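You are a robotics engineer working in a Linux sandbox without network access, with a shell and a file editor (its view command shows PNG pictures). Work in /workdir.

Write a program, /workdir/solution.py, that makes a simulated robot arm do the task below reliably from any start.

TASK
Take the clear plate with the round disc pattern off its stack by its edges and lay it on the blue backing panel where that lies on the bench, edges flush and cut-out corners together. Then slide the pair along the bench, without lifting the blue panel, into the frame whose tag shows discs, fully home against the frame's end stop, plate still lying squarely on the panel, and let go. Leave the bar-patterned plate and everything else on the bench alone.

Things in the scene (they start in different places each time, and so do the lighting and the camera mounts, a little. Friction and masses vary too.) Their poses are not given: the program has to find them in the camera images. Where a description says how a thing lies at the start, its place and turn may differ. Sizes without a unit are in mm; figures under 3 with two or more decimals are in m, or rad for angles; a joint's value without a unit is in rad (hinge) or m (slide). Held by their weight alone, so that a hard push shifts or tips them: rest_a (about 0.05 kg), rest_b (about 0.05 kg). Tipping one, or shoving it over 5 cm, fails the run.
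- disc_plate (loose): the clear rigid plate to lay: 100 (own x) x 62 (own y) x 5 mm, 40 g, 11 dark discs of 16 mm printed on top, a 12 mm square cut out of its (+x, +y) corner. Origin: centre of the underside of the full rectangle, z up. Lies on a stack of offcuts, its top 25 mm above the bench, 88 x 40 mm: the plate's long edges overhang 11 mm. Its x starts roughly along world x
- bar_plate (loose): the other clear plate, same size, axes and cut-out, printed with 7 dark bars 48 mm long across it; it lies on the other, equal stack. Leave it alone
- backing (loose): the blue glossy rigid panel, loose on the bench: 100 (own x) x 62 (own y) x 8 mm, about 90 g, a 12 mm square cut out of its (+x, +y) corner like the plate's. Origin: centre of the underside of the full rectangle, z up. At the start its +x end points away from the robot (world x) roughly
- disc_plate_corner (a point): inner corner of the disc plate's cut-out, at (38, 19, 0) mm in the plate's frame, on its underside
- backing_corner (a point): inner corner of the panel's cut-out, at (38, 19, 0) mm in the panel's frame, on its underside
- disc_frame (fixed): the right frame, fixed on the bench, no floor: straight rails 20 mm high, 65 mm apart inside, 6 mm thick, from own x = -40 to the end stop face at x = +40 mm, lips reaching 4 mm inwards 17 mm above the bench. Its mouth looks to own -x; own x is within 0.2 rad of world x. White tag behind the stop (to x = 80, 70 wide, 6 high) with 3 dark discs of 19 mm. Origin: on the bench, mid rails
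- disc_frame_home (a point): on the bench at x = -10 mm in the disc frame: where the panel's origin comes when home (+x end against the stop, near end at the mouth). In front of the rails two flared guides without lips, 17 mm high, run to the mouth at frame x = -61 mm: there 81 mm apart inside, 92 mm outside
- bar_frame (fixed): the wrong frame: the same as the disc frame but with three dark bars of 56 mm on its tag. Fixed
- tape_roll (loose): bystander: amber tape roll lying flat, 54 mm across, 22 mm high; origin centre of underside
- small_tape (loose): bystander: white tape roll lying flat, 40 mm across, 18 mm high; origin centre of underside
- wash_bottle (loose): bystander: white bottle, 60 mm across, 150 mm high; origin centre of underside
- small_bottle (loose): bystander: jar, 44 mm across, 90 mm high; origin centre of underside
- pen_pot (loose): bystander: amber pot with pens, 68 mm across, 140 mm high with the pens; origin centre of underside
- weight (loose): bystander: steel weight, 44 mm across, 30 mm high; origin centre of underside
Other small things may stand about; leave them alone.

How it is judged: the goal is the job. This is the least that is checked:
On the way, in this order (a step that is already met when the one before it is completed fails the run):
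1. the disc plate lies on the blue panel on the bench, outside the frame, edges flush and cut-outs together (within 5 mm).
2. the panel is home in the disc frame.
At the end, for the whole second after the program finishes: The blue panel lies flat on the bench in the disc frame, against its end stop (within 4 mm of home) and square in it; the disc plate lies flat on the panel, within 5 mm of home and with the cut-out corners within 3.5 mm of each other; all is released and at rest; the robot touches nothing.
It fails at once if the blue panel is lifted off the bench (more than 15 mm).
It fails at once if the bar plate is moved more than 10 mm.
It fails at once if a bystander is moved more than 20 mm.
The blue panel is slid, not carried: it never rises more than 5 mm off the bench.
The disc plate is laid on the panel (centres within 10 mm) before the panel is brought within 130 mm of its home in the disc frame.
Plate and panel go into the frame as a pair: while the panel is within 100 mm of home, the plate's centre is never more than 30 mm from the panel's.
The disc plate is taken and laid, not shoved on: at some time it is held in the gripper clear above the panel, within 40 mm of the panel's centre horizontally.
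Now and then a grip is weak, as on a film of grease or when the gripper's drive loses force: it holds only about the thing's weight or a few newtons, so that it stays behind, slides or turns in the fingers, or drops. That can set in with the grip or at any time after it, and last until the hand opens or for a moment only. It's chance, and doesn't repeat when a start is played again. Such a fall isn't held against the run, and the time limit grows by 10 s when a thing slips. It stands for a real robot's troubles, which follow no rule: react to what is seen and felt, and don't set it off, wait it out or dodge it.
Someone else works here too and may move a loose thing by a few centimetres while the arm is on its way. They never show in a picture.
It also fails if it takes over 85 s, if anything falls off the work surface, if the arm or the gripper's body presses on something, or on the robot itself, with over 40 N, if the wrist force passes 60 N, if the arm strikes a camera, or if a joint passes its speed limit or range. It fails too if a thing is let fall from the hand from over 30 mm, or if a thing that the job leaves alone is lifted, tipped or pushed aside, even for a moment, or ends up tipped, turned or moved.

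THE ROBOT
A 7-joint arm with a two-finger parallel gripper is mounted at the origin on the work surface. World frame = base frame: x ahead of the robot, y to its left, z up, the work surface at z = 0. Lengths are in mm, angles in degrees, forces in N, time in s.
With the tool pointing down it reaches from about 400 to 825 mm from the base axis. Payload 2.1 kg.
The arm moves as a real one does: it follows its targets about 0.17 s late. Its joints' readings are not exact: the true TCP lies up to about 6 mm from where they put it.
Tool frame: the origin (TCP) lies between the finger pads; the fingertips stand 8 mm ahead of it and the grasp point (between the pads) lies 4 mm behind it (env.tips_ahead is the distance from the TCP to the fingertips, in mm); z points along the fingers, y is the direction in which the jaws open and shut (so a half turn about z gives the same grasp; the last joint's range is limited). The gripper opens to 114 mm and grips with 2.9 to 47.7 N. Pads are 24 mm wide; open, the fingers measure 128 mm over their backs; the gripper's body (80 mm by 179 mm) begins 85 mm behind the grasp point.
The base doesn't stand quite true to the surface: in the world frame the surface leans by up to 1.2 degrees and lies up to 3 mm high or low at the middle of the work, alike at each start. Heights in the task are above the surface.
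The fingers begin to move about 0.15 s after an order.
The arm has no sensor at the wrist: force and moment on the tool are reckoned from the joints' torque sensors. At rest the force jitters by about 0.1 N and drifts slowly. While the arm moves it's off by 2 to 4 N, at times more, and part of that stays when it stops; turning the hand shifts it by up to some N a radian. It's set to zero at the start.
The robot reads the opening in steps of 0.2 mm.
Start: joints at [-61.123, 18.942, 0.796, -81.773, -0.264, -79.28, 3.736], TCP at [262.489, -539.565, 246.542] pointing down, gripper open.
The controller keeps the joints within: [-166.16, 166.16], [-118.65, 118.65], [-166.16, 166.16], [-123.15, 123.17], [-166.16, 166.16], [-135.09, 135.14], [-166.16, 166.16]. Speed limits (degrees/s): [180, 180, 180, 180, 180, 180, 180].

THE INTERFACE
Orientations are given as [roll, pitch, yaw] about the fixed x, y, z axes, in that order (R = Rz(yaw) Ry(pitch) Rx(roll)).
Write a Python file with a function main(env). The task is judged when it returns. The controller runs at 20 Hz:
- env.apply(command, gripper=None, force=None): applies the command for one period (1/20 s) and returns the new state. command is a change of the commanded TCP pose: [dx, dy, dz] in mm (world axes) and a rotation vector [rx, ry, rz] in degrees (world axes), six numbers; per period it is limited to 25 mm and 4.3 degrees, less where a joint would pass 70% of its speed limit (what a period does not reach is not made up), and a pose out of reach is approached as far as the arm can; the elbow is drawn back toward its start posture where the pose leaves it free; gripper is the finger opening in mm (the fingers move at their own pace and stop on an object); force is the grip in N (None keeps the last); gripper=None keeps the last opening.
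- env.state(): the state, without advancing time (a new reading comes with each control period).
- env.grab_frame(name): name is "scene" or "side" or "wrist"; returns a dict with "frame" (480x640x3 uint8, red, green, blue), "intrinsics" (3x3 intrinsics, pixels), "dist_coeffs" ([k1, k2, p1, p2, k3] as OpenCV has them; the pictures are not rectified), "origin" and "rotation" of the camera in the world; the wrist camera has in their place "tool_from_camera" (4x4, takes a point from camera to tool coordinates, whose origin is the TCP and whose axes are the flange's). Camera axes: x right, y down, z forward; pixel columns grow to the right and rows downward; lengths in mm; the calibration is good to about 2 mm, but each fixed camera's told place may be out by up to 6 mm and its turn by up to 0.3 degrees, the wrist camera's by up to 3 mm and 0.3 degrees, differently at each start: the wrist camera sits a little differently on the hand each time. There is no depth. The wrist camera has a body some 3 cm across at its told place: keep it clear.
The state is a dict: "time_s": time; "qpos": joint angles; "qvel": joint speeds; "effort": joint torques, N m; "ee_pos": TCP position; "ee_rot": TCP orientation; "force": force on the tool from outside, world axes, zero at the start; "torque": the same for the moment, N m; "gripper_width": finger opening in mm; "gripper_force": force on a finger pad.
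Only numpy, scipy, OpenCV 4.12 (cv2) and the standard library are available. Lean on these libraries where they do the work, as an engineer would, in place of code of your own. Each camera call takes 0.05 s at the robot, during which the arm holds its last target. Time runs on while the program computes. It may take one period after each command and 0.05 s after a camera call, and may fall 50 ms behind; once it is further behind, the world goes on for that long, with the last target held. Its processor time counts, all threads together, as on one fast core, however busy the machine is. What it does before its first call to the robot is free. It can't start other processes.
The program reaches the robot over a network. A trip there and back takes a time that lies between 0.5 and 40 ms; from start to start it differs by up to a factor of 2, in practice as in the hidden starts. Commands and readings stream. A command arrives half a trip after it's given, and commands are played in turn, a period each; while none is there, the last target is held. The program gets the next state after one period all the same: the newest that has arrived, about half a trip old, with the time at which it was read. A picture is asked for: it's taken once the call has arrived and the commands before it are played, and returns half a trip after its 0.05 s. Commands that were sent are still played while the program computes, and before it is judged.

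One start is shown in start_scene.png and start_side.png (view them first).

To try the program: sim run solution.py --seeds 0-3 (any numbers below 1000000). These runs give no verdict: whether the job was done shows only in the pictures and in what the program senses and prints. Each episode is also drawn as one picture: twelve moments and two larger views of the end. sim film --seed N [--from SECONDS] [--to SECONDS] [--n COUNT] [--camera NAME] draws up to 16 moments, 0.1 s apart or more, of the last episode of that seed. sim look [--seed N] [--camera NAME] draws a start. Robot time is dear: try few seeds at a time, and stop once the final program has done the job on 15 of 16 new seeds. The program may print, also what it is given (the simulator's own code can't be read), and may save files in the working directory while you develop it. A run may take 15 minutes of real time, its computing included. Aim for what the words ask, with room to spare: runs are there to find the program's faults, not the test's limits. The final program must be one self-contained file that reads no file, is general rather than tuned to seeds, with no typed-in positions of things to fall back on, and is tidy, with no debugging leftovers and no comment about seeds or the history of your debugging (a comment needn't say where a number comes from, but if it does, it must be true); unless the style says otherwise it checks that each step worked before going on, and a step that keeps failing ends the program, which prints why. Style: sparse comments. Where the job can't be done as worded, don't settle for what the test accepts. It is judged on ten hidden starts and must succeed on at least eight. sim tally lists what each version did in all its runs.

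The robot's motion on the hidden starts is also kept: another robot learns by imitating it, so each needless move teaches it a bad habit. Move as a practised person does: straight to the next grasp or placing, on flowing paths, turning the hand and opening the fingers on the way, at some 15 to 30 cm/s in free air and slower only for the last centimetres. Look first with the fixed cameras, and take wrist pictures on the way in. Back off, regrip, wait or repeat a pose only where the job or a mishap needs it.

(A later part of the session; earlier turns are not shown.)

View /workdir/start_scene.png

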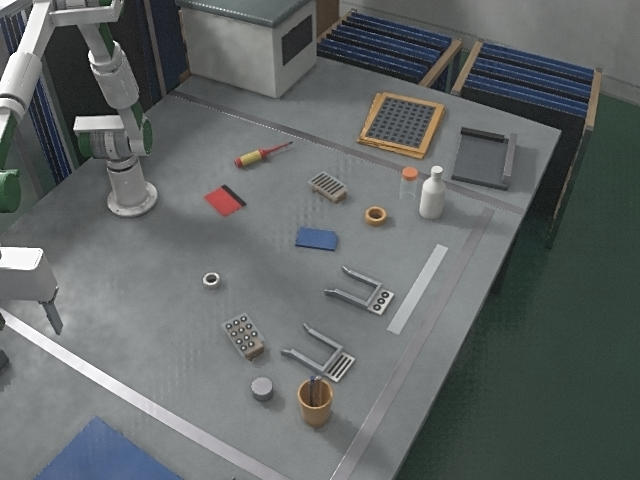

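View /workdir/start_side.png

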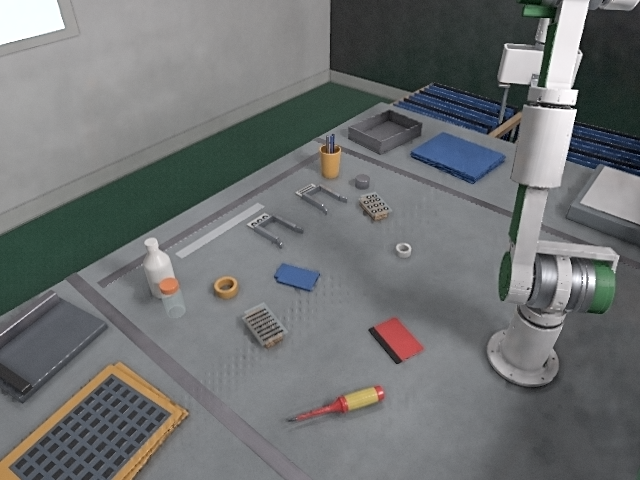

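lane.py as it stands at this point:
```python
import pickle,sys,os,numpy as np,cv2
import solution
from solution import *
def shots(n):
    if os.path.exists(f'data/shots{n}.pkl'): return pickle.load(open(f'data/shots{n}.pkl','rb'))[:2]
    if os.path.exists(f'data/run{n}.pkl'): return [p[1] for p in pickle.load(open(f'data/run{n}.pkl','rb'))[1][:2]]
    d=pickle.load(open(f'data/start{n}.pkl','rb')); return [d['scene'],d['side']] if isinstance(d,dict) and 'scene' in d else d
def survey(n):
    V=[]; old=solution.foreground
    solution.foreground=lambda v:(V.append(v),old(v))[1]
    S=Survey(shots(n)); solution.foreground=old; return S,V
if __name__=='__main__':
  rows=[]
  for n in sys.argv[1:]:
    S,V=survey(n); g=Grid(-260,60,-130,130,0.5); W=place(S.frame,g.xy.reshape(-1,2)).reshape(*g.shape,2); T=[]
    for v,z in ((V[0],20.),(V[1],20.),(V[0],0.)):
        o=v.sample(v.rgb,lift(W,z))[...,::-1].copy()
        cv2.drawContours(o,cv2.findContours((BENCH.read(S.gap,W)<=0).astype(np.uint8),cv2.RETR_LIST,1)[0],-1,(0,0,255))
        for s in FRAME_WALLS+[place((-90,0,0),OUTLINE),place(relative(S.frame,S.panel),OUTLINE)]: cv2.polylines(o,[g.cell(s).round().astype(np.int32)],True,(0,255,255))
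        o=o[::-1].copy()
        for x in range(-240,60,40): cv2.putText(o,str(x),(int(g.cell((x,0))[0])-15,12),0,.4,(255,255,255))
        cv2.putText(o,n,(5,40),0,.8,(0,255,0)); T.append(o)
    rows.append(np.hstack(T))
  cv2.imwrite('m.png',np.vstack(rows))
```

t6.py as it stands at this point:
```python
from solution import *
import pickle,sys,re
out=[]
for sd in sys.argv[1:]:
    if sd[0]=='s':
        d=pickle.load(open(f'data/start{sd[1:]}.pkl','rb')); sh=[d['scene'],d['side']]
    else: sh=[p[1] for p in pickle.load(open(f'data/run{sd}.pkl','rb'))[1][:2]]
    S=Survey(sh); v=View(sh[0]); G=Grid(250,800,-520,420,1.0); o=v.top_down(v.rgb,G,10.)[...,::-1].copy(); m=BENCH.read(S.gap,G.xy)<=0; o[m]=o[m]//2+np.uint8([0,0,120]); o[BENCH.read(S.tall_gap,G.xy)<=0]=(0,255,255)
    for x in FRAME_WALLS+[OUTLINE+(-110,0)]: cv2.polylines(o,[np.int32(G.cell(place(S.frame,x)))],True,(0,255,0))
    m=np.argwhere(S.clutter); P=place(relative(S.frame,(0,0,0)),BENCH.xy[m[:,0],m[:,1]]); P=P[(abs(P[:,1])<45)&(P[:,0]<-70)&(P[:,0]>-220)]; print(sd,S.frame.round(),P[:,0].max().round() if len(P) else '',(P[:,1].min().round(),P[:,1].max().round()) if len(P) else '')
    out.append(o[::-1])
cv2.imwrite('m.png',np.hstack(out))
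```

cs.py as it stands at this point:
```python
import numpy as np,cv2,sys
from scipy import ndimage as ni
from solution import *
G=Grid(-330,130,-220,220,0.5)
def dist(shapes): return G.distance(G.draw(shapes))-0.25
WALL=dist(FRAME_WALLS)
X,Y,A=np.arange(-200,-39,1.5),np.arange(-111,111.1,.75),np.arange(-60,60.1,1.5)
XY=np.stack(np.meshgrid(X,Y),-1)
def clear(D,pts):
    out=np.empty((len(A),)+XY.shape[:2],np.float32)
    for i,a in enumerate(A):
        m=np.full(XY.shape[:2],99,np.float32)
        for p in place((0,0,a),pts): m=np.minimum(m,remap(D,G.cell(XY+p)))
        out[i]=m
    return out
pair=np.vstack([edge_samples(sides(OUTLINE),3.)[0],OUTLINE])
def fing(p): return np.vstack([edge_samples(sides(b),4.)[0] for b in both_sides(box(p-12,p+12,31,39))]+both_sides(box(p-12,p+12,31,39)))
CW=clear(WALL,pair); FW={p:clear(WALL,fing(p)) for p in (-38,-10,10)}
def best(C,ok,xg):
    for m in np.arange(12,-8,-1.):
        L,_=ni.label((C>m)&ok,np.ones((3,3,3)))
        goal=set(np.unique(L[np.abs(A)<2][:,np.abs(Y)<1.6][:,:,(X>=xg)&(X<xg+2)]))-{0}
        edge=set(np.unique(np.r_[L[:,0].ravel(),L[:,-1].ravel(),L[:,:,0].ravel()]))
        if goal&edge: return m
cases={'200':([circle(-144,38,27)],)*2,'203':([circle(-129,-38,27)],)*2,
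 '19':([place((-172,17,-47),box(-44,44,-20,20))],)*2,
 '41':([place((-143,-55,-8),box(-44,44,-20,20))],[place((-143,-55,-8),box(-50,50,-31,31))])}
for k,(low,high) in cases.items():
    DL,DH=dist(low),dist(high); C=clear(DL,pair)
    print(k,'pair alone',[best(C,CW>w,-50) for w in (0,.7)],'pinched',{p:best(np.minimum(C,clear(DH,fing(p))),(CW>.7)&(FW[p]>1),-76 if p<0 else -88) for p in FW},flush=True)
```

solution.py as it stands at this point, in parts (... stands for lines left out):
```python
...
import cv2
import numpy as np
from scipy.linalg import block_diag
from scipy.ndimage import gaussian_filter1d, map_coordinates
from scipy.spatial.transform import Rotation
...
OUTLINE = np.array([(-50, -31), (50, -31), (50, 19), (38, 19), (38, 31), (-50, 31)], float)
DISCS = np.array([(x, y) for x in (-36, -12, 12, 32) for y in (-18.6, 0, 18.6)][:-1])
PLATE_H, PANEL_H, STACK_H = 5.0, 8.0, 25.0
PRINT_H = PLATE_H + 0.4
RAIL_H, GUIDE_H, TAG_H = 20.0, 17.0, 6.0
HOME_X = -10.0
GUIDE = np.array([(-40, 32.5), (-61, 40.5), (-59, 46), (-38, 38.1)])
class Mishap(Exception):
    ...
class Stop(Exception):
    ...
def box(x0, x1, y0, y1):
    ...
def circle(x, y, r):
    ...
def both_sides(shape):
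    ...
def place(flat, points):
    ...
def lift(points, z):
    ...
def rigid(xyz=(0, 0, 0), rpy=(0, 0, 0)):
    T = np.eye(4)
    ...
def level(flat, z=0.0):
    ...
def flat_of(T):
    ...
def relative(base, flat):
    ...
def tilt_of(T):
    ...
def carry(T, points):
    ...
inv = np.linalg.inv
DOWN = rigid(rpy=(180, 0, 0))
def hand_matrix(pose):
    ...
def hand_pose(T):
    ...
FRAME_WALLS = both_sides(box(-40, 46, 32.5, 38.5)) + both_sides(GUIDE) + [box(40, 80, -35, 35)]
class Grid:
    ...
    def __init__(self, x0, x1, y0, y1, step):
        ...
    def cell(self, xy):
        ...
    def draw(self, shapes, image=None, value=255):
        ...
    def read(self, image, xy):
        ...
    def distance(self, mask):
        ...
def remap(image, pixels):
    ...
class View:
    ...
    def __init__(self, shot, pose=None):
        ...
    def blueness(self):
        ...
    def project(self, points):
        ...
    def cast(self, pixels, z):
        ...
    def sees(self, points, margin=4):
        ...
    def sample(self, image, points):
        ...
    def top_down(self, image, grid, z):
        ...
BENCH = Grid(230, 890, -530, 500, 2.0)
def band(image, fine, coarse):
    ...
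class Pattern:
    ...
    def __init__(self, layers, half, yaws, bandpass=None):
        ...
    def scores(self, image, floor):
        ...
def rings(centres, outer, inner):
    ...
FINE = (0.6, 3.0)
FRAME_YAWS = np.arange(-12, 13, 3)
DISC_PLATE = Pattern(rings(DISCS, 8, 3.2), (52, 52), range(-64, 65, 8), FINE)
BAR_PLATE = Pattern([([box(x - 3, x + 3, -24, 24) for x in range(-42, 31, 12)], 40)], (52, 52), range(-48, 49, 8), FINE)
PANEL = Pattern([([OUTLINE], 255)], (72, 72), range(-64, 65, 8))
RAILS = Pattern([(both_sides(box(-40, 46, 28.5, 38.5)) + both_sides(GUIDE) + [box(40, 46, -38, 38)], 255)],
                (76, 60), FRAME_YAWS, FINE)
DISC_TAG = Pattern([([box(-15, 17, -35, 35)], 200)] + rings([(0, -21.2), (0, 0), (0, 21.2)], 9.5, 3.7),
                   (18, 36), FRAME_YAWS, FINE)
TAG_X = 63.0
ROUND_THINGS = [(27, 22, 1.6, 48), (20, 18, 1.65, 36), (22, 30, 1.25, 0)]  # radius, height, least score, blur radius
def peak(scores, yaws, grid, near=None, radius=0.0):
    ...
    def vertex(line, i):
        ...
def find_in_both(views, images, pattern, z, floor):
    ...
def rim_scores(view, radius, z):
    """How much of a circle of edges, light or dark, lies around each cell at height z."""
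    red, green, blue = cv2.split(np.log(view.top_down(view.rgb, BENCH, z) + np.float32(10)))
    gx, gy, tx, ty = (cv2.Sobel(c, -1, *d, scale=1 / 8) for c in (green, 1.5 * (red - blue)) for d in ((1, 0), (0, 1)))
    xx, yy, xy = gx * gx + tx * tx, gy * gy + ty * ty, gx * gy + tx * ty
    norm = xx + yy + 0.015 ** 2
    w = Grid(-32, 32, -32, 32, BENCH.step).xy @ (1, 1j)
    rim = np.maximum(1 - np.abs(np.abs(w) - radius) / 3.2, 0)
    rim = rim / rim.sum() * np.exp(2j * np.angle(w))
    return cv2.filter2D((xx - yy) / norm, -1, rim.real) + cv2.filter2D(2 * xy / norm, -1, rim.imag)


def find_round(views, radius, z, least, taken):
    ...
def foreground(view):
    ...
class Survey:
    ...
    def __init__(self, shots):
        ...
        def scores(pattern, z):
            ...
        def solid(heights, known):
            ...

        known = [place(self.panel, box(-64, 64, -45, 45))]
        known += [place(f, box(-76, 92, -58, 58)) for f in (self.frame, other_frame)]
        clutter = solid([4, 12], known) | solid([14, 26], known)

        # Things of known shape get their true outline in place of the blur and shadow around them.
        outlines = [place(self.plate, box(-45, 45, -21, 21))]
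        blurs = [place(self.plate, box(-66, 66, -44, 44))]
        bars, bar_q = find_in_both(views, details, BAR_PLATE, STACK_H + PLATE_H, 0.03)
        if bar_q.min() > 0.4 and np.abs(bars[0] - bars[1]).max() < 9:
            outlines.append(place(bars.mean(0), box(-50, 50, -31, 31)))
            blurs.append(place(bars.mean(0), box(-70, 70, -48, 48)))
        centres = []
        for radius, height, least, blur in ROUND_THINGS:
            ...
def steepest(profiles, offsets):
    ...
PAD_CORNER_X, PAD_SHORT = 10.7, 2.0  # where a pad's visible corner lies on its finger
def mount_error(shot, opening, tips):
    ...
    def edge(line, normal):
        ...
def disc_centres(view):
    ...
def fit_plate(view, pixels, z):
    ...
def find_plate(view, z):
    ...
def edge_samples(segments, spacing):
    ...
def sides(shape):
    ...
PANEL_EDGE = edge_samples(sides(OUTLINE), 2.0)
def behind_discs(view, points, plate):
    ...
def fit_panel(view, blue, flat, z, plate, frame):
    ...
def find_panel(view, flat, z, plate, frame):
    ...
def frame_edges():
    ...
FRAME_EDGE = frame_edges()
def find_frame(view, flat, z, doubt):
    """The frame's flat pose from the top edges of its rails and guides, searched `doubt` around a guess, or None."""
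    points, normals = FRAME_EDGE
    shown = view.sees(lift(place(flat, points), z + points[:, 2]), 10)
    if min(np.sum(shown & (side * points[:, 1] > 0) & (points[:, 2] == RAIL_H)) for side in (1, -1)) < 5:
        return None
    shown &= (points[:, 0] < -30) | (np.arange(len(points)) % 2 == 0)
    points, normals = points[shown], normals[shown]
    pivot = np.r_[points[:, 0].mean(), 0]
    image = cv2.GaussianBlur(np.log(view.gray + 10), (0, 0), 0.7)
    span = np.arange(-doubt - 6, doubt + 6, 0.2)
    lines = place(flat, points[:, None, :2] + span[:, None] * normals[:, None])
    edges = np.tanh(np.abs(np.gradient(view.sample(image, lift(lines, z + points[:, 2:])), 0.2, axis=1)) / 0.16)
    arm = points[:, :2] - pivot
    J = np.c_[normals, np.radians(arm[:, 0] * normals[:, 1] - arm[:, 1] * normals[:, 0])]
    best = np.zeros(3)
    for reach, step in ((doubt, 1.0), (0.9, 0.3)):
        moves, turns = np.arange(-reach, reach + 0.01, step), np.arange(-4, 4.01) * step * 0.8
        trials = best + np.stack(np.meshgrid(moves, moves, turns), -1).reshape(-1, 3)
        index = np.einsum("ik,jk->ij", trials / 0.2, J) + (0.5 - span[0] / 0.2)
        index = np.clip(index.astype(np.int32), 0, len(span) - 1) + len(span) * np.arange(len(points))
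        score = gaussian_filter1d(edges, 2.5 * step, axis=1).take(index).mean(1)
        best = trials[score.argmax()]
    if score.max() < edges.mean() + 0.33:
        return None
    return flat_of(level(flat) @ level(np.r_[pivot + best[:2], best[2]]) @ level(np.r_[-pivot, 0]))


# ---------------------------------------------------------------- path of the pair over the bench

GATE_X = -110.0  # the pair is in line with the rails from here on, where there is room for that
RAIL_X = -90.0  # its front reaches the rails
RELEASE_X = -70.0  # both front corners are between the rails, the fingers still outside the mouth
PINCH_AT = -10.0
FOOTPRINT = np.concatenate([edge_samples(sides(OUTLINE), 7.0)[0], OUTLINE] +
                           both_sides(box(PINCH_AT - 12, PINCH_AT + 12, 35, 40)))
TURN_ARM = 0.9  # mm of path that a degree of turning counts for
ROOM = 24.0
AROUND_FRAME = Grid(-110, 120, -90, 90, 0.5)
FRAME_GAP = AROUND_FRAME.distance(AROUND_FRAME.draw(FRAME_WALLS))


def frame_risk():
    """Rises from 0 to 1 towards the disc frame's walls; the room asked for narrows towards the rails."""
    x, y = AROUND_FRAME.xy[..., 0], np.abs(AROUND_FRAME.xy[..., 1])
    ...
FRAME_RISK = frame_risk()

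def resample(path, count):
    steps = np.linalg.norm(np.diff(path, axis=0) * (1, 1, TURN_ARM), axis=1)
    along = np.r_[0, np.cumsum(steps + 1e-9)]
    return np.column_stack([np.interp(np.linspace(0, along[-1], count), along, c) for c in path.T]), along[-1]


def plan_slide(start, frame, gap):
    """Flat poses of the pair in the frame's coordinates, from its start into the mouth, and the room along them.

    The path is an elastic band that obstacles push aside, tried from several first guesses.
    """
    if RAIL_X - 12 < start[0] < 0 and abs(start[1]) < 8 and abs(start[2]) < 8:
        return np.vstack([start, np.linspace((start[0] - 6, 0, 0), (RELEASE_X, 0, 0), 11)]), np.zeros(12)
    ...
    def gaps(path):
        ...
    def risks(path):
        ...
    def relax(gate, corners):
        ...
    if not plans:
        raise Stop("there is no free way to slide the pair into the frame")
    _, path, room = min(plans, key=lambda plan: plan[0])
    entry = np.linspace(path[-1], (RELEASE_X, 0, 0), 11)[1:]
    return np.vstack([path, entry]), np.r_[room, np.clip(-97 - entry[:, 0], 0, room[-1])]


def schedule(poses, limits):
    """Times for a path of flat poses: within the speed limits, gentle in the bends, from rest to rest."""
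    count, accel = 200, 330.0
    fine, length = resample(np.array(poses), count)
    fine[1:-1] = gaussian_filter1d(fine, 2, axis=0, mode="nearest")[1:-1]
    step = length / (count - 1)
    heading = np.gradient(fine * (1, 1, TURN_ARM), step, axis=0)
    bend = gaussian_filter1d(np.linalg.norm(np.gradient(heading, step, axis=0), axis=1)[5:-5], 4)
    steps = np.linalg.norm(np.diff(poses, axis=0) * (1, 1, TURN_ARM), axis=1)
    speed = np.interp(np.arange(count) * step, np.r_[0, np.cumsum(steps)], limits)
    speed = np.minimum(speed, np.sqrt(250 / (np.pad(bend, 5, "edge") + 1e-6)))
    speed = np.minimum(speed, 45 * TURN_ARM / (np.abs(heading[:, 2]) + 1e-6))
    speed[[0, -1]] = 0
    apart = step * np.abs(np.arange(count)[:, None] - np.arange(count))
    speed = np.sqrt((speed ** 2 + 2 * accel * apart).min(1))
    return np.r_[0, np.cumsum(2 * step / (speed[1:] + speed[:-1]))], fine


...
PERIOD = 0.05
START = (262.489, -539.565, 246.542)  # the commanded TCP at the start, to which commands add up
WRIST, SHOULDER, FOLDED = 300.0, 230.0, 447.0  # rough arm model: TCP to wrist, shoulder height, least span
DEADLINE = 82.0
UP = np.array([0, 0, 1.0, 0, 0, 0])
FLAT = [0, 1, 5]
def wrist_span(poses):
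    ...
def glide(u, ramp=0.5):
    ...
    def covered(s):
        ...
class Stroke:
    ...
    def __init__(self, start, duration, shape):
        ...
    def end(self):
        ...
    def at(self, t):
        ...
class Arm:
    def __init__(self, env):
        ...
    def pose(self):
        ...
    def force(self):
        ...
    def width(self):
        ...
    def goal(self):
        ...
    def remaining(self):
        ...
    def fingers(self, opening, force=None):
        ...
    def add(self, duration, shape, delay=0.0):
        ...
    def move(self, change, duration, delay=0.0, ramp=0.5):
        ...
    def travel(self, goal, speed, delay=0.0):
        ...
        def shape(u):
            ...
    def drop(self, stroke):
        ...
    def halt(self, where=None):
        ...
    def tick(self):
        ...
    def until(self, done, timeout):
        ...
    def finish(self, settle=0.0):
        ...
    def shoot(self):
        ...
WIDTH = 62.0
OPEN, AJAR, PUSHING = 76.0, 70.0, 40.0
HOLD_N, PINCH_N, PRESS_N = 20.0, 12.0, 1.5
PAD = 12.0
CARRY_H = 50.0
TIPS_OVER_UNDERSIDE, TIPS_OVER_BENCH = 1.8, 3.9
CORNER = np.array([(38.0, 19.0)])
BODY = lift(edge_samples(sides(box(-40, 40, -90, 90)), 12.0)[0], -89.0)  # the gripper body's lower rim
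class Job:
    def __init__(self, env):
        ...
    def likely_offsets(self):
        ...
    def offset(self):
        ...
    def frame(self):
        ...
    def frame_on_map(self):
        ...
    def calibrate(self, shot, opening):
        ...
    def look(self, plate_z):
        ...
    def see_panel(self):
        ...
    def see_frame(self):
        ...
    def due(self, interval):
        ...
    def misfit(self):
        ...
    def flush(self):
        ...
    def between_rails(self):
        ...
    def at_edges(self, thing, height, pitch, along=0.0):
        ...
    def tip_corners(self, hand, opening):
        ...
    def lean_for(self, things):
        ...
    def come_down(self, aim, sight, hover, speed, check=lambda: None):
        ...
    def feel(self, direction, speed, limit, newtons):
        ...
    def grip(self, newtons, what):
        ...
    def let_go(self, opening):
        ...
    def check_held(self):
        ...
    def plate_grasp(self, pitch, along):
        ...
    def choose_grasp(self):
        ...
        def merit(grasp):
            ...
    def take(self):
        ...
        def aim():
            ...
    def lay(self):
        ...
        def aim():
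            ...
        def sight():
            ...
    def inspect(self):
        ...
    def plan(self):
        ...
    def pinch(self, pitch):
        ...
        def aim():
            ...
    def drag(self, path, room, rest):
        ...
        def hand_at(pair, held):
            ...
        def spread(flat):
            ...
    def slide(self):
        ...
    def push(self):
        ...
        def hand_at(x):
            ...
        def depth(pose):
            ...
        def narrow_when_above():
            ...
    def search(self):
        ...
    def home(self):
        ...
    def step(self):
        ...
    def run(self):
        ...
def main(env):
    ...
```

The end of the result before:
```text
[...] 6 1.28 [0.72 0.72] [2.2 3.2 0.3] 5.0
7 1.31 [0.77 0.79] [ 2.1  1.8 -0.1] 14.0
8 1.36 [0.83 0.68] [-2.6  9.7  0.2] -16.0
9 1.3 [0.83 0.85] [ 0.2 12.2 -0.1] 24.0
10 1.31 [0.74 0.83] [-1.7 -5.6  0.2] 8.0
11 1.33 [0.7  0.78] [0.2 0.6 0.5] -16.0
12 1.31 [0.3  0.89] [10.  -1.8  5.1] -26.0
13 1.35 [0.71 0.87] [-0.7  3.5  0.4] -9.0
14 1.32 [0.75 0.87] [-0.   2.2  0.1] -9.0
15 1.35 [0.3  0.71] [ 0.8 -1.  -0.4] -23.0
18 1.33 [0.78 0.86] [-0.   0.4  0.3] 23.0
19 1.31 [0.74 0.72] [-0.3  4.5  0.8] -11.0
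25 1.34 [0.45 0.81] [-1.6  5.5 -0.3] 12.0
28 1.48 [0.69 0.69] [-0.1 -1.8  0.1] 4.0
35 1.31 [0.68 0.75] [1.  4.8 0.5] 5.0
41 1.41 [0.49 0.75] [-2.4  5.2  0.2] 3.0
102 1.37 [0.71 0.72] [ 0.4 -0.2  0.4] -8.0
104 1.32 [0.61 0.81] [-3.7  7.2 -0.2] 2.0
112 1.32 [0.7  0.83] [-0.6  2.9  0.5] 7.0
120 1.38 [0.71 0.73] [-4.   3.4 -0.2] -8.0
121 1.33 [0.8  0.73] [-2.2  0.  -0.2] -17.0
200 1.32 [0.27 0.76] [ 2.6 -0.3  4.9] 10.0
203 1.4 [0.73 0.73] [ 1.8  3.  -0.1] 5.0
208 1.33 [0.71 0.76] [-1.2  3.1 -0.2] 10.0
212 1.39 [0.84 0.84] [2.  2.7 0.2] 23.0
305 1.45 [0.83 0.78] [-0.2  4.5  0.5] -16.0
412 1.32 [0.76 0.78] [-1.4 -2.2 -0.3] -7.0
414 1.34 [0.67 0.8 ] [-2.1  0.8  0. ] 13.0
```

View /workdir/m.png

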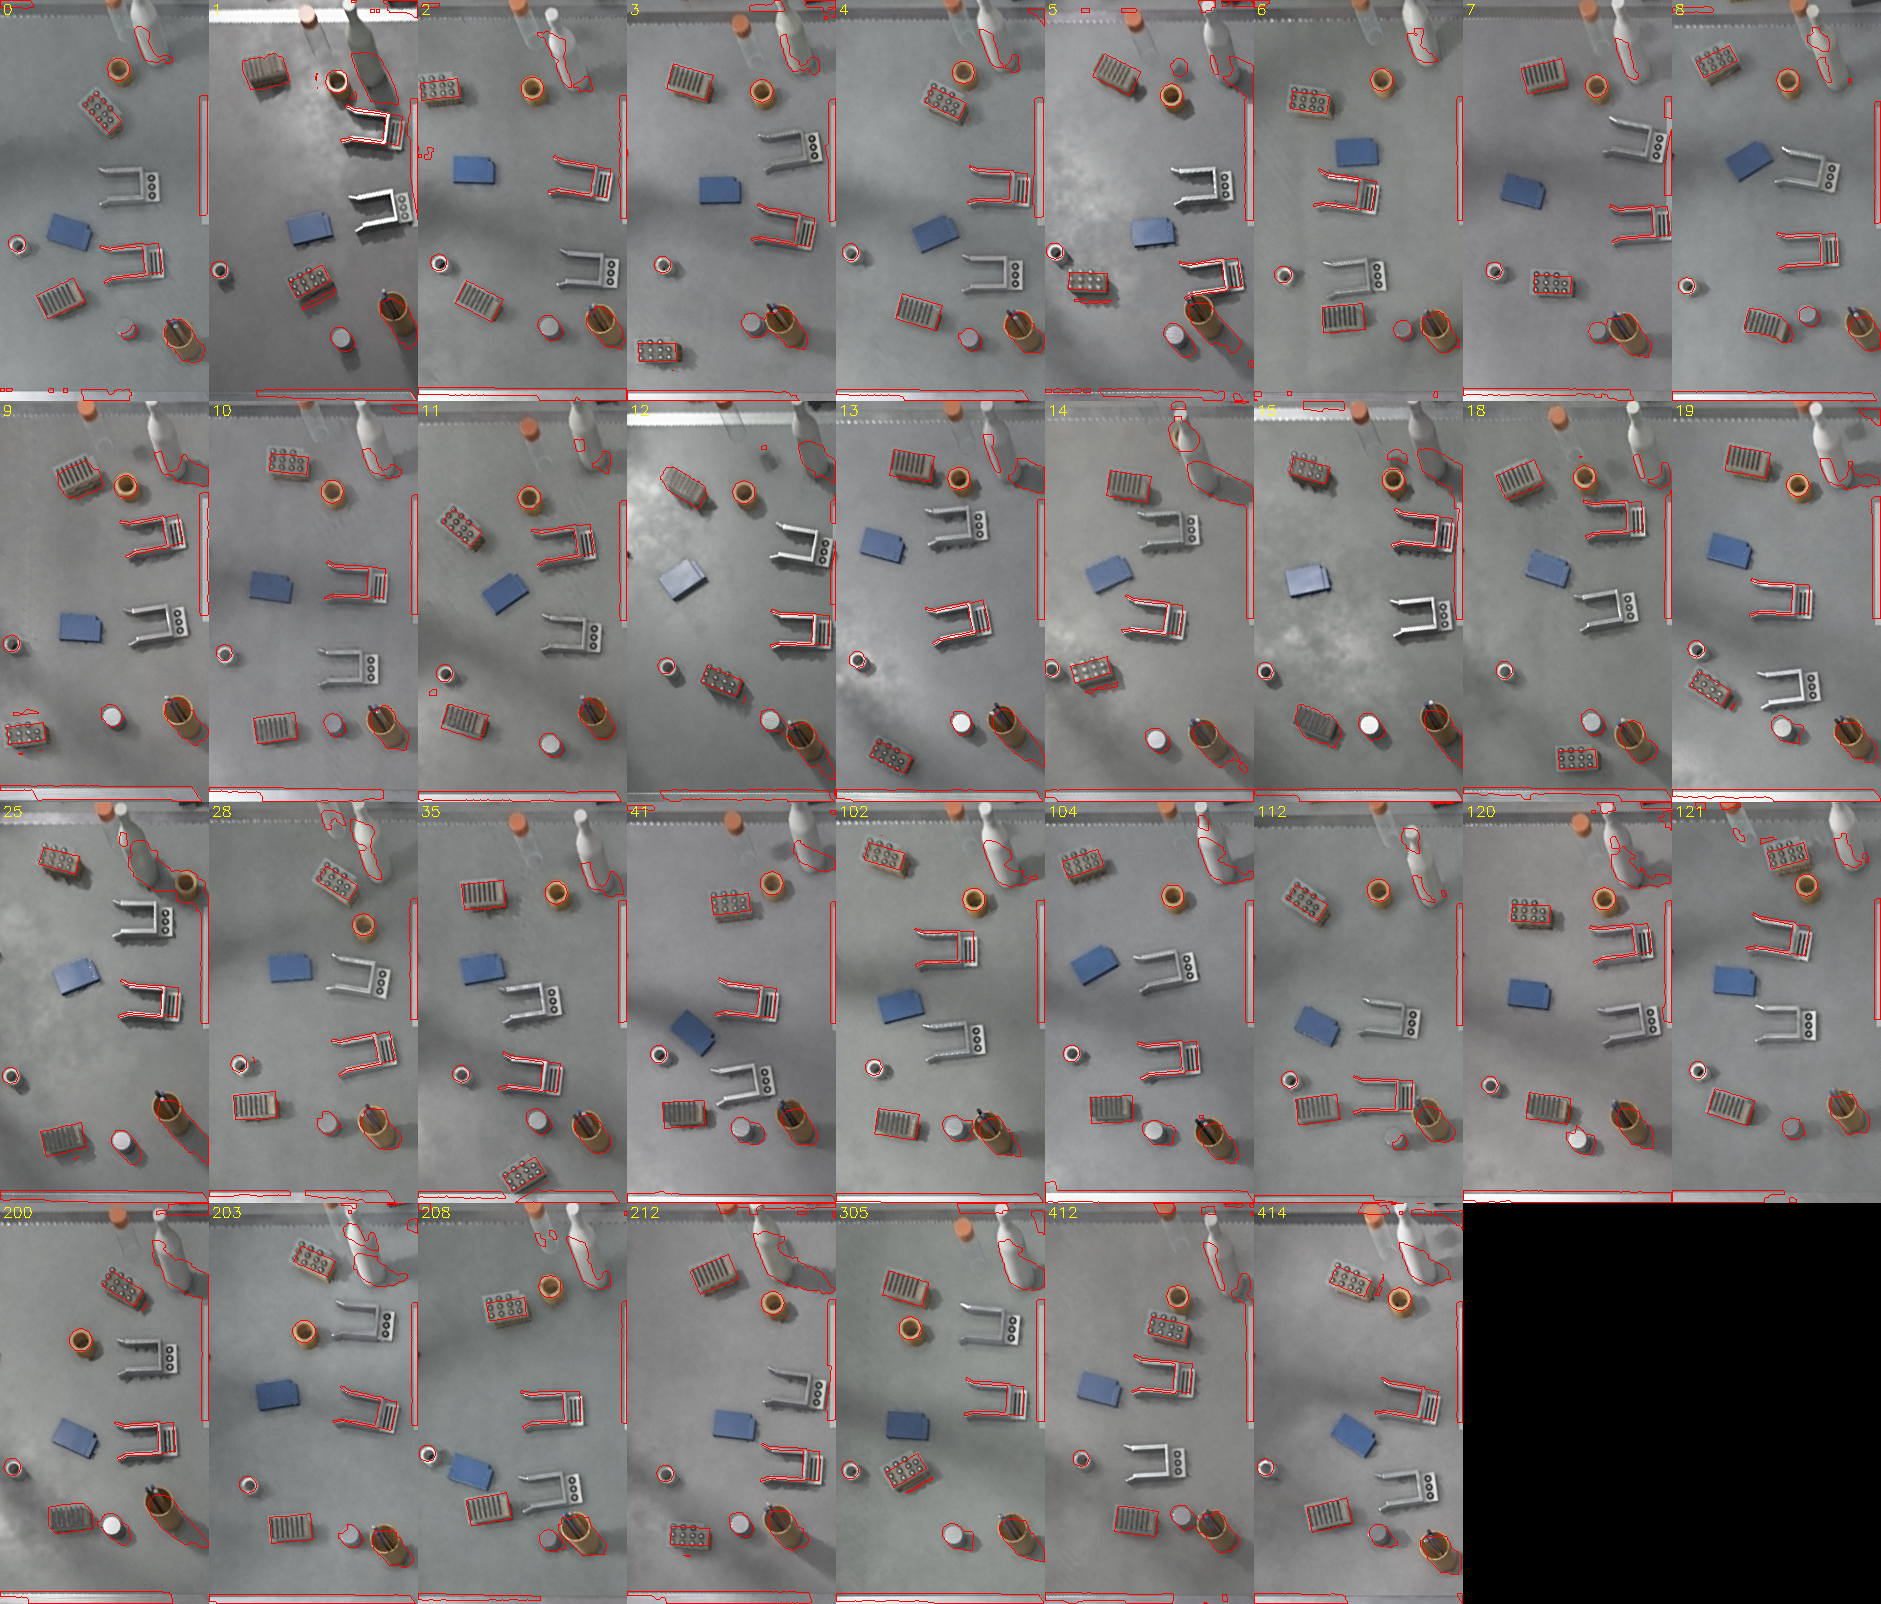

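```bash
cd /workdir && sed -i 's/blurs = \[place(self.plate, box(-66, 66, -44, 44))\]/blurs = [place(self.plate, box(-70, 70, -50, 50))]/' solution.py && cat > prof.py <<'E'
from lane import *
import time,cProfile,pstats,importlib.util
sp=importlib.util.spec_from_file_location('o','old/sol_v30.py'); o=importlib.util.module_from_spec(sp); sp.loader.exec_module(o)
sh=shots('412')
for M in (o,solution,o,solution):
    t=time.process_time(); M.Survey(sh); print(time.process_time()-t)
cProfile.run('Survey(sh)','p.out'); pstats.Stats('p.out').sort_stats('cumtime').print_stats(16)
E
python3 prof.py | cut -c1-140; grep -n "PINCH_AT\|RELEASE_X\|FOOTPRINT" solution.py
```

```text
0.8058704339999998
1.3606797899999998
0.5862177239999999
1.3458799140000006
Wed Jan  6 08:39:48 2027    p.out

         7113 function calls in 1.310 seconds

   Ordered by: cumulative time
   List reduced from 158 to 16 due to restriction <16>

   ncalls  tottime  percall  cumtime  percall filename:lineno(function)
        1    0.000    0.000    1.310    1.310 {built-in method builtins.exec}
        1    0.000    0.000    1.310    1.310 <string>:1(<module>)
        1    0.006    0.006    1.310    1.310 /workdir/solution.py:300(__init__)
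        3    0.001    0.000    0.641    0.214 /workdir/solution.py:270(find_round)
        6    0.015    0.003    0.577    0.096 /workdir/solution.py:258(rim_scores)
       12    0.539    0.045    0.539    0.045 {filter2D}
        3    0.000    0.000    0.385    0.128 /workdir/solution.py:249(find_in_both)
       10    0.032    0.003    0.383    0.038 /workdir/solution.py:204(scores)
      130    0.319    0.002    0.319    0.002 {matchTemplate}
        8    0.005    0.001    0.136    0.017 {built-in method builtins.sum}
       14    0.027    0.002    0.129    0.009 /workdir/solution.py:230(peak)
       95    0.117    0.001    0.117    0.001 {method 'reduce' of 'numpy.ufunc' objects}
        2    0.000    0.000    0.115    0.057 /workdir/solution.py:319(scores)
       58    0.000    0.000    0.114    0.002 {method 'max' of 'numpy.ndarray' objects}
        6    0.000    0.000    0.111    0.019 /workdir/solution.py:320(<genexpr>)


580:RELEASE_X = -70.0  # both front corners are between the rails, the fingers still outside the mouth
581:PINCH_AT = -10.0
582:FOOTPRINT = np.concatenate([edge_samples(sides(OUTLINE), 7.0)[0], OUTLINE] +
583:                           both_sides(box(PINCH_AT - 12, PINCH_AT + 12, 35, 40)))
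612:        return np.vstack([start, np.linspace((start[0] - 6, 0, 0), (RELEASE_X, 0, 0), 11)]), np.zeros(12)
620:        points = place(path, FOOTPRINT)
666:    entry = np.linspace(path[-1], (RELEASE_X, 0, 0), 11)[1:]
935:        return RELEASE_X - 7 < x < 0 and abs(y) < 8 and abs(yaw) < 10
1117:            return self.at_edges(pair, TIPS_OVER_BENCH - 0.08 * pitch, pitch, PINCH_AT)
1135:        held = np.array([-PINCH_AT, 0, 0])
1164:            off = y + PINCH_AT * np.radians(yaw)
1167:                steer = np.clip(-np.degrees((off + 0.1 * drift) / (50 - PINCH_AT)), -2.5, 2.5)
1177:                if abs(now[0] + PINCH_AT) > 6 or abs(now[2]) > 4:
1194:        frame, grasp = level(self.frame, self.bench), rigid((PINCH_AT, 0, 0))
```

```bash
cd /workdir && python3 - <<'E'
s=open('solution.py').read()
def rep(a,b):
    global s
    assert s.count(a)==1,a
    s=s.replace(a,b)
rep('''    return cv2.filter2D((xx - yy) / norm, -1, rim.real) + cv2.filter2D(2 * xy / norm, -1, rim.imag)
''','''    return sum(cv2.matchTemplate(np.pad(edges / norm, 16), np.float32(part), cv2.TM_CCORR)
               for edges, part in ((xx - yy, rim.real), (2 * xy, rim.imag)))
''')
a=s.index('RELEASE_X = -70.0'); b=s.index('TURN_ARM = 0.9')
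s=s[:a]+'''RELEASE_X = -80.0  # of the hand, whose fingers have to open outside the mouth
PINCH_AT, REAR_PINCH_AT = -10.0, -26.0
'''+s[b:]
rep("ROOM = 24.0\n","ROOM, LEAST_ROOM = 24.0, 4.0\n")
a=s.index('def plan_slide(start'); b=s.index('def schedule(')
s=s[:a]+'''class Planner:
    """Finds flat poses of the pinched pair, in the frame's coordinates, that lead into the frame's mouth.

    A path is an elastic band that obstacles push aside, tried from several first guesses.
    """

    def __init__(self, frame, gap, along):
        self.frame, self.gap, self.along = frame, gap, along
        self.end = np.array([RELEASE_X - along, 0, 0])
        self.slanted = along == REAR_PINCH_AT
        self.count = 60 if self.slanted else 40
        rim = edge_samples(sides(OUTLINE), 4.0 if self.slanted else 7.0)[0]
        fingers = both_sides(np.vstack([np.linspace((along - 12, y), (along + 12, y), 4) for y in (35, 39)]))
        self.footprint = np.concatenate([rim, OUTLINE, *fingers])
        first, second = (np.diff(np.eye(self.count), n, axis=0) for n in (1, 2))
        self.stiffness = np.kron(first.T @ first + 14 * second.T @ second, np.diag([1, 1, TURN_ARM ** 2]))

    def clutter(self, points):
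        return BENCH.read(self.gap, place(self.frame, points))

    def risks(self, path):
        points = place(path, self.footprint)
        return 16 * np.maximum(np.maximum(1 - self.clutter(points) / ROOM, 0), AROUND_FRAME.read(FRAME_RISK, points)) ** 2

    def relax(self, path):
        free = np.arange(3, 3 * (self.count - 2))
        damping, r = 1.0, self.risks(path)
        cost = path.ravel() @ self.stiffness @ path.ravel() + np.sum(r * r)
        for _ in range(25):
            J = (self.risks(path + 0.3 * np.eye(3)[:, None]) - r) / 0.3
            heading = np.gradient(path, axis=0)
            heading /= np.linalg.norm(heading, axis=1, keepdims=True) + 1e-9
            spaced = 300 * self.slanted * heading[:, None] * heading[..., None]  # or the poses shun a narrow pass
            H = self.stiffness + block_diag(*(np.einsum("inp,jnp->nij", J, J) + spaced + damping * np.eye(3)))
            slope = self.stiffness @ path.ravel() + np.einsum("inp,np->ni", J, r).ravel()
            trial = path.copy()
            trial.ravel()[free] -= np.clip(np.linalg.solve(H[np.ix_(free, free)], slope[free]), -12, 12)
            trial_r = self.risks(trial)
            trial_cost = trial.ravel() @ self.stiffness @ trial.ravel() + np.sum(trial_r ** 2)
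            if trial_cost >= cost:
                damping = 6 * damping + 0.1
                continue
            settled = damping < 0.1 and cost - trial_cost < 0.003 * cost
            path, r, cost, damping = trial, trial_r, trial_cost, damping / 4
            if settled:
                break
        return cost, path

    def guesses(self, start):
        """Corners of first paths; each ends in line with the rails."""
        x, y, yaw = start
        side = np.sign(y)
        if self.slanted:
            if x > -125 and abs(y) < 25:
                return [[(x - 2.5, y, yaw), self.end]]
            mouth = np.array([-55, 0, 0])
            return [[(-110 - reach, side * 125, -side * slant), mouth + (-55, side * 45, -side * slant),
                     (-88, side * 6, -side * 8), self.end] for slant, reach in ((45, 40), (65, 0))]
        corners = [[(min(x, back), y, yaw / 2), (back, 0, 0), (gate, 0, 0)]
                   for gate, back in ((GATE_X, -130), (GATE_X, -175), (GATE_X, -220), (RAIL_X - 5, -125))]
        return corners + [[(back, y, -side * 30), (-130, side * 40, -side * 35), (RAIL_X - 5, 0, 0)]
                          for back in (-130, -180)]

    def plan(self, start):
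        """The path and the room along it, or None."""
        if not self.slanted and RAIL_X - 12 < start[0] < 0 and abs(start[1]) < 8 and abs(start[2]) < 8:
            return np.vstack([start, np.linspace((start[0] - 6, 0, 0), self.end, 11)]), np.zeros(12)
        if self.clutter(place(self.end, edge_samples(sides(box(-79, -50, -27, 27)), 6.0)[0])).min() < 2:
            return None  # no room for the fingers that are to push
        plans = []
        for *corners, last in self.guesses(start):
            path, _ = resample(np.array([start, *corners, np.subtract(last, (2.5, 0, 0))], float), self.count - 1)
            cost, path = self.relax(np.vstack([path, last]))
            points = place(resample(path, 150)[0], self.footprint)
            clutter, walls = self.clutter(points).min(1), AROUND_FRAME.read(FRAME_GAP, points).min(1)
            if clutter.min() > min(clutter[0] - 1, LEAST_ROOM) and walls.min() > min(walls[0] - 1, 0):
                plans.append((cost, path))
                if clutter.min() > min(clutter[0] - 2, 14):
                    break
        if not plans:
            return None
        path = min(plans, key=lambda plan: plan[0])[1]
        if not self.slanted:
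            path = np.vstack([path, np.linspace(path[-1], self.end, 11)[1:]])
        points = place(path, self.footprint)
        return path, np.minimum(self.clutter(points), AROUND_FRAME.read(FRAME_GAP, points)).min(1)


'''+s[b:]
open('solution.py','w').write(s)
E
cat > pl.py <<'E'
from lane import *
import time
T=[]
for n in sys.argv[1:]:
    S,V=survey(n); st=relative(S.frame,S.panel)
    g=Grid(-280,60,-200,200,.75); W=place(S.frame,g.xy.reshape(-1,2)).reshape(*g.shape,2); o=V[0].sample(V[0].rgb,lift(W,20.))[...,::-1].copy()
    cv2.drawContours(o,cv2.findContours((BENCH.read(S.gap,W)<=.1).astype(np.uint8),cv2.RETR_LIST,1)[0],-1,(0,0,255))
    for along in (PINCH_AT,REAR_PINCH_AT):
        P=Planner(S.frame,S.gap,along); L=[]; rl=P.relax; P.relax=lambda p:(L.append(rl(p)),L[-1])[1]
        t=time.process_time(); r=P.plan(st); t=time.process_time()-t
        def q(p):
            pts=place(resample(p,150)[0],P.footprint); return round(float(P.clutter(pts).min()),1),round(float(AROUND_FRAME.read(FRAME_GAP,pts).min()),1)
        print(n,along,r is not None,round(t,2),[q(p) for c,p in L])
        if r is not None: break
    if L:
      path=r[0] if r is not None else min(L,key=lambda l:l[0])[1]
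      for p in resample(path,22)[0]:
        for s in [OUTLINE]+both_sides(box(along-12,along+12,31,39)): cv2.polylines(o,[g.cell(place(p,s)).round().astype(np.int32)],True,(0,255,0) if r is not None else (255,0,255))
    for s in FRAME_WALLS: cv2.polylines(o,[g.cell(s).round().astype(np.int32)],True,(0,255,255))
    o=o[::-1].copy(); cv2.putText(o,n,(2,20),0,.7,(0,255,255)); T.append(o)
T+=[T[0]*0]*(-len(T)%4); cv2.imwrite('m.png',np.vstack([np.hstack(T[i:i+4]) for i in range(0,len(T),4)]))
E
python3 prof.py | head -4; python3 pl.py 305 6 412 414 200 41 19 203 102 12 14 4
```

View /workdir/m.png

```text
0.771588041
0.8349077850000002
0.5987074220000004
0.8339579980000003
305 -10.0 False 0.0 []
305 -26.0 True 0.13 [(6.0, 0.9), (6.1, 1.0)]
6 -10.0 False 0.0 []
6 -26.0 False 0.25 [(-2.2, -2.6), (-2.4, -0.9)]
412 -10.0 False 0.0 []
412 -26.0 False 0.24 [(0.8, 0.4), (0.6, 0.4)]
414 -10.0 False 0.0 []
414 -26.0 False 0.0 []
200 -10.0 False 0.0 []
200 -26.0 False 0.0 []
41 -10.0 False 0.0 []
41 -26.0 False 0.0 []
19 -10.0 False 0.0 []
19 -26.0 False 0.0 []
203 -10.0 False 0.0 []
203 -26.0 False 0.0 []
102 -10.0 True 0.12 [(9.1, 8.4), (9.1, 8.4), (9.1, 8.4), (17.3, 3.1)]
12 -10.0 True 0.02 [(31.7, 8.4)]
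14 -10.0 True 0.02 [(37.0, 8.4)]
4 -10.0 True 0.02 [(31.6, 8.4)]
```

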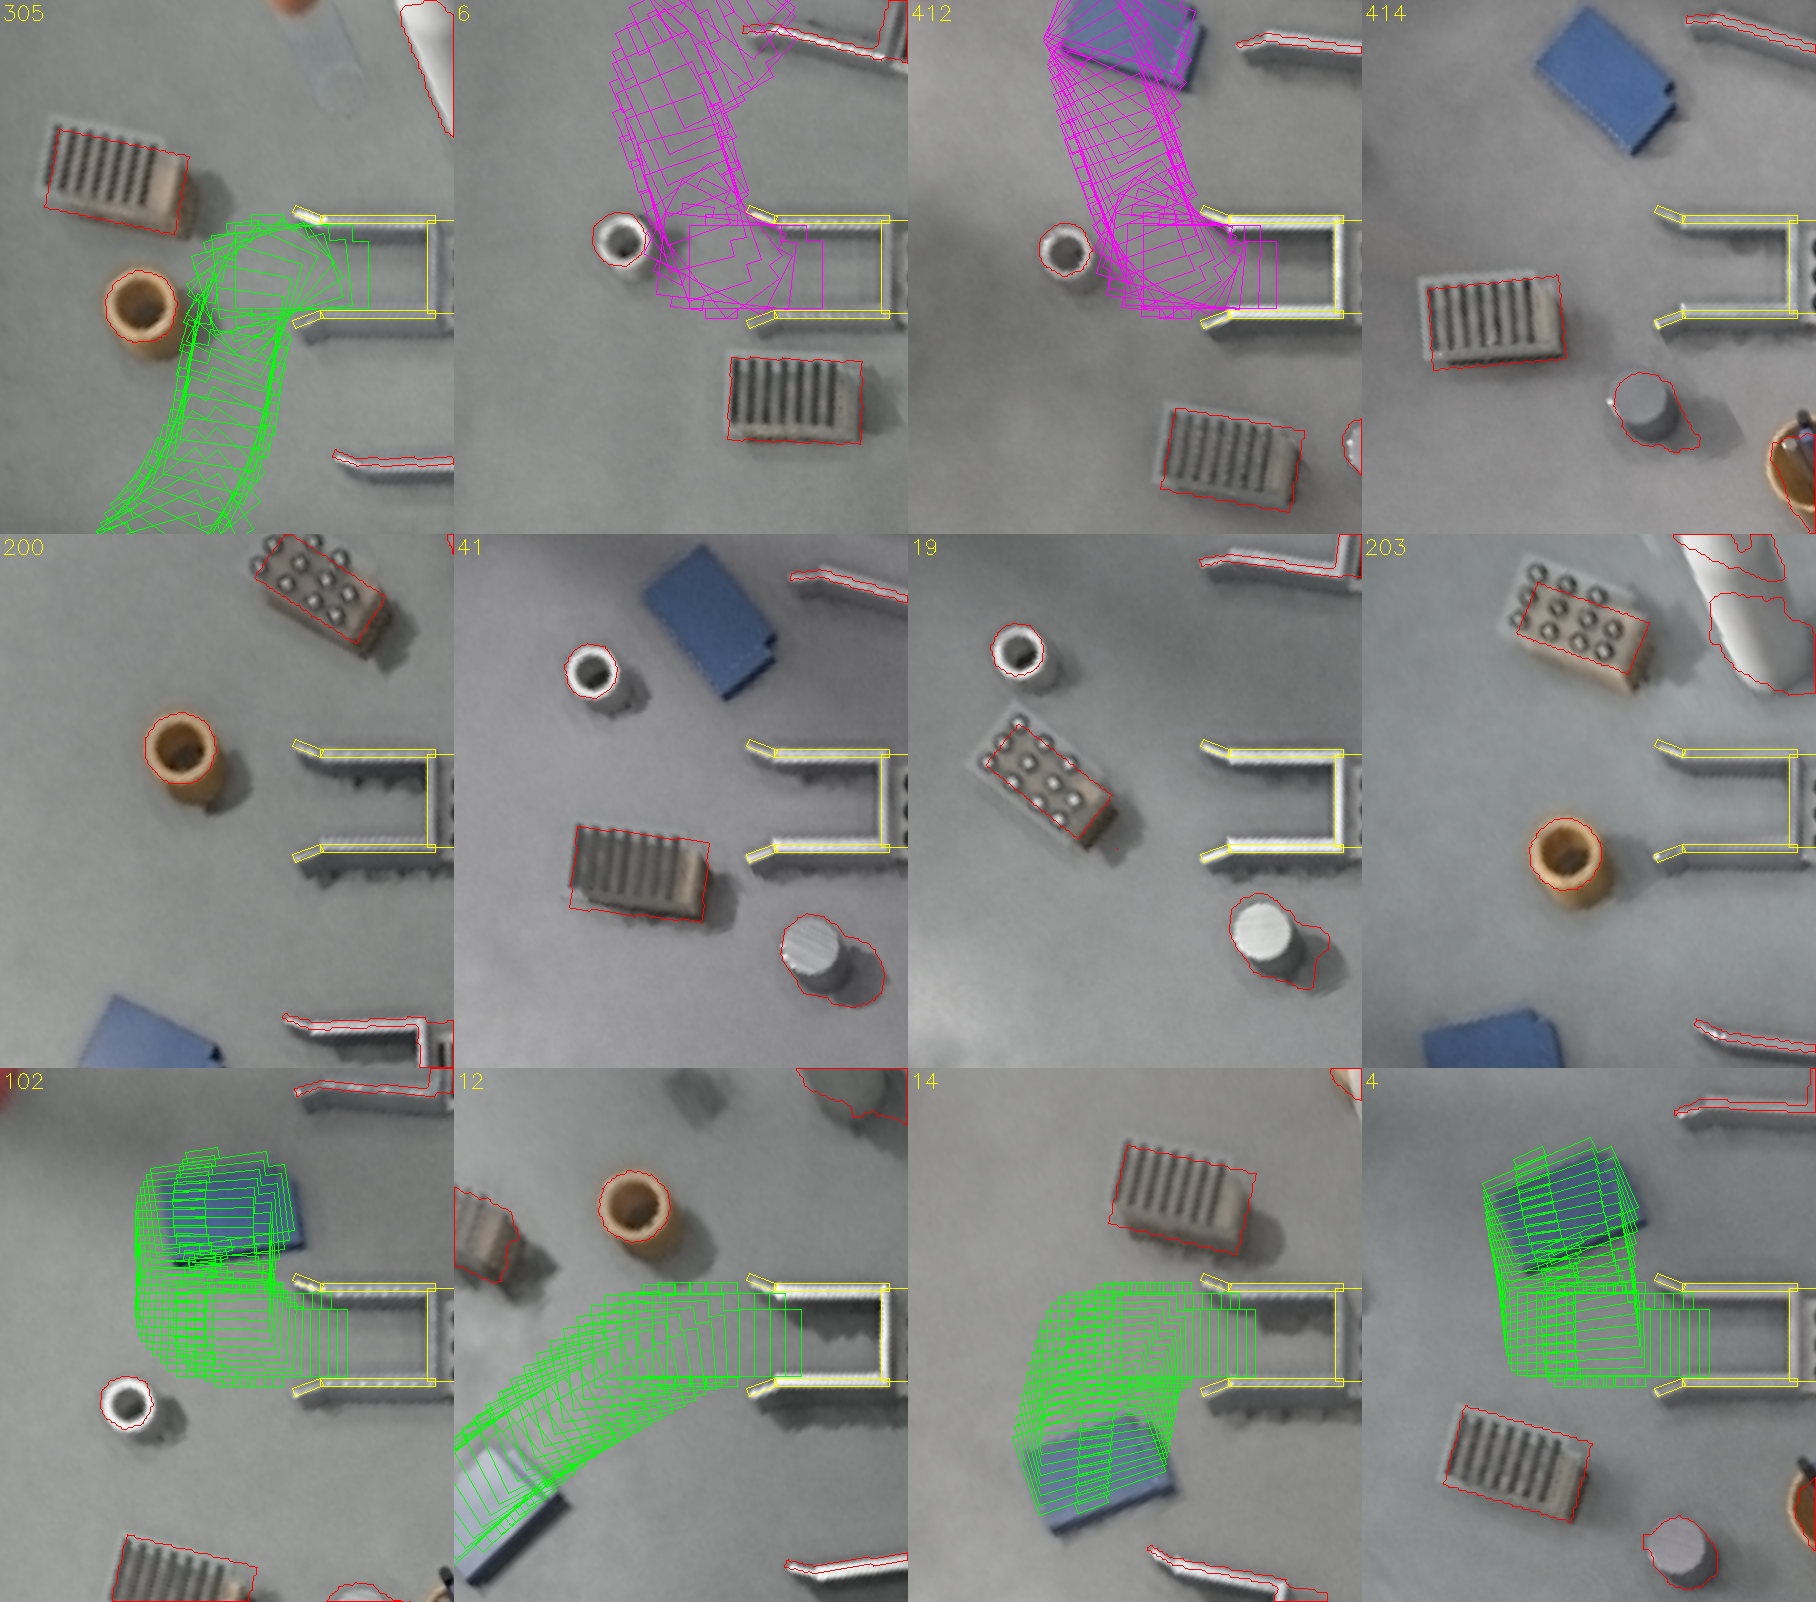

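```bash
cd /workdir && cat > cs3.py <<'E'
s=open('cs.py').read()
s=s.replace("np.arange(-60,60.1,1.5)","np.arange(-99,99.1,1.5)").replace("for p in (-38,-10,10)","for p in (-38,-32,-26,-18,-10,0)").replace("31,39","31,38").replace("np.arange(-200,-39,1.5)","np.arange(-170,-39,1.)").replace("np.r_[L[:,0].ravel(),L[:,-1].ravel(),L[:,:,0].ravel()]","L[:,-1 if SIDE>0 else 0].ravel()")
exec(s[:s.index("cases=")])
from lane import survey
for n in ('412','414','6','19','305'):
    S,_=survey(n); SIDE=relative(S.frame,S.panel)[1]
    D=BENCH.read(S.gap,place(S.frame,G.xy.reshape(-1,2)).reshape(*G.shape,2)); C=clear(D,pair)
    print(n,'alone',best(C,CW>.7,-50),{p:best(np.minimum(C,clear(D,fing(p))),(CW>.7)&(FW[p]>1),-82-p) for p in FW},flush=True)
E
python3 cs3.py | sed 's/np.float64//g'
```

```text
412 alone 12.0 {-38: (9.0), -32: (9.0), -26: (9.0), -18: (7.0), -10: (8.0), 0: (4.0)}
414 alone -4.0 {-38: None, -32: None, -26: None, -18: None, -10: None, 0: None}
6 alone 8.0 {-38: (1.0), -32: (1.0), -26: (1.0), -18: (-1.0), -10: (0.0), 0: (-1.0)}
19 alone -1.0 {-38: (-4.0), -32: (-1.0), -26: (-1.0), -18: (-2.0), -10: (-4.0), 0: None}
305 alone 12.0 {-38: (7.0), -32: (10.0), -26: (10.0), -18: (7.0), -10: (7.0), 0: (7.0)}
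```

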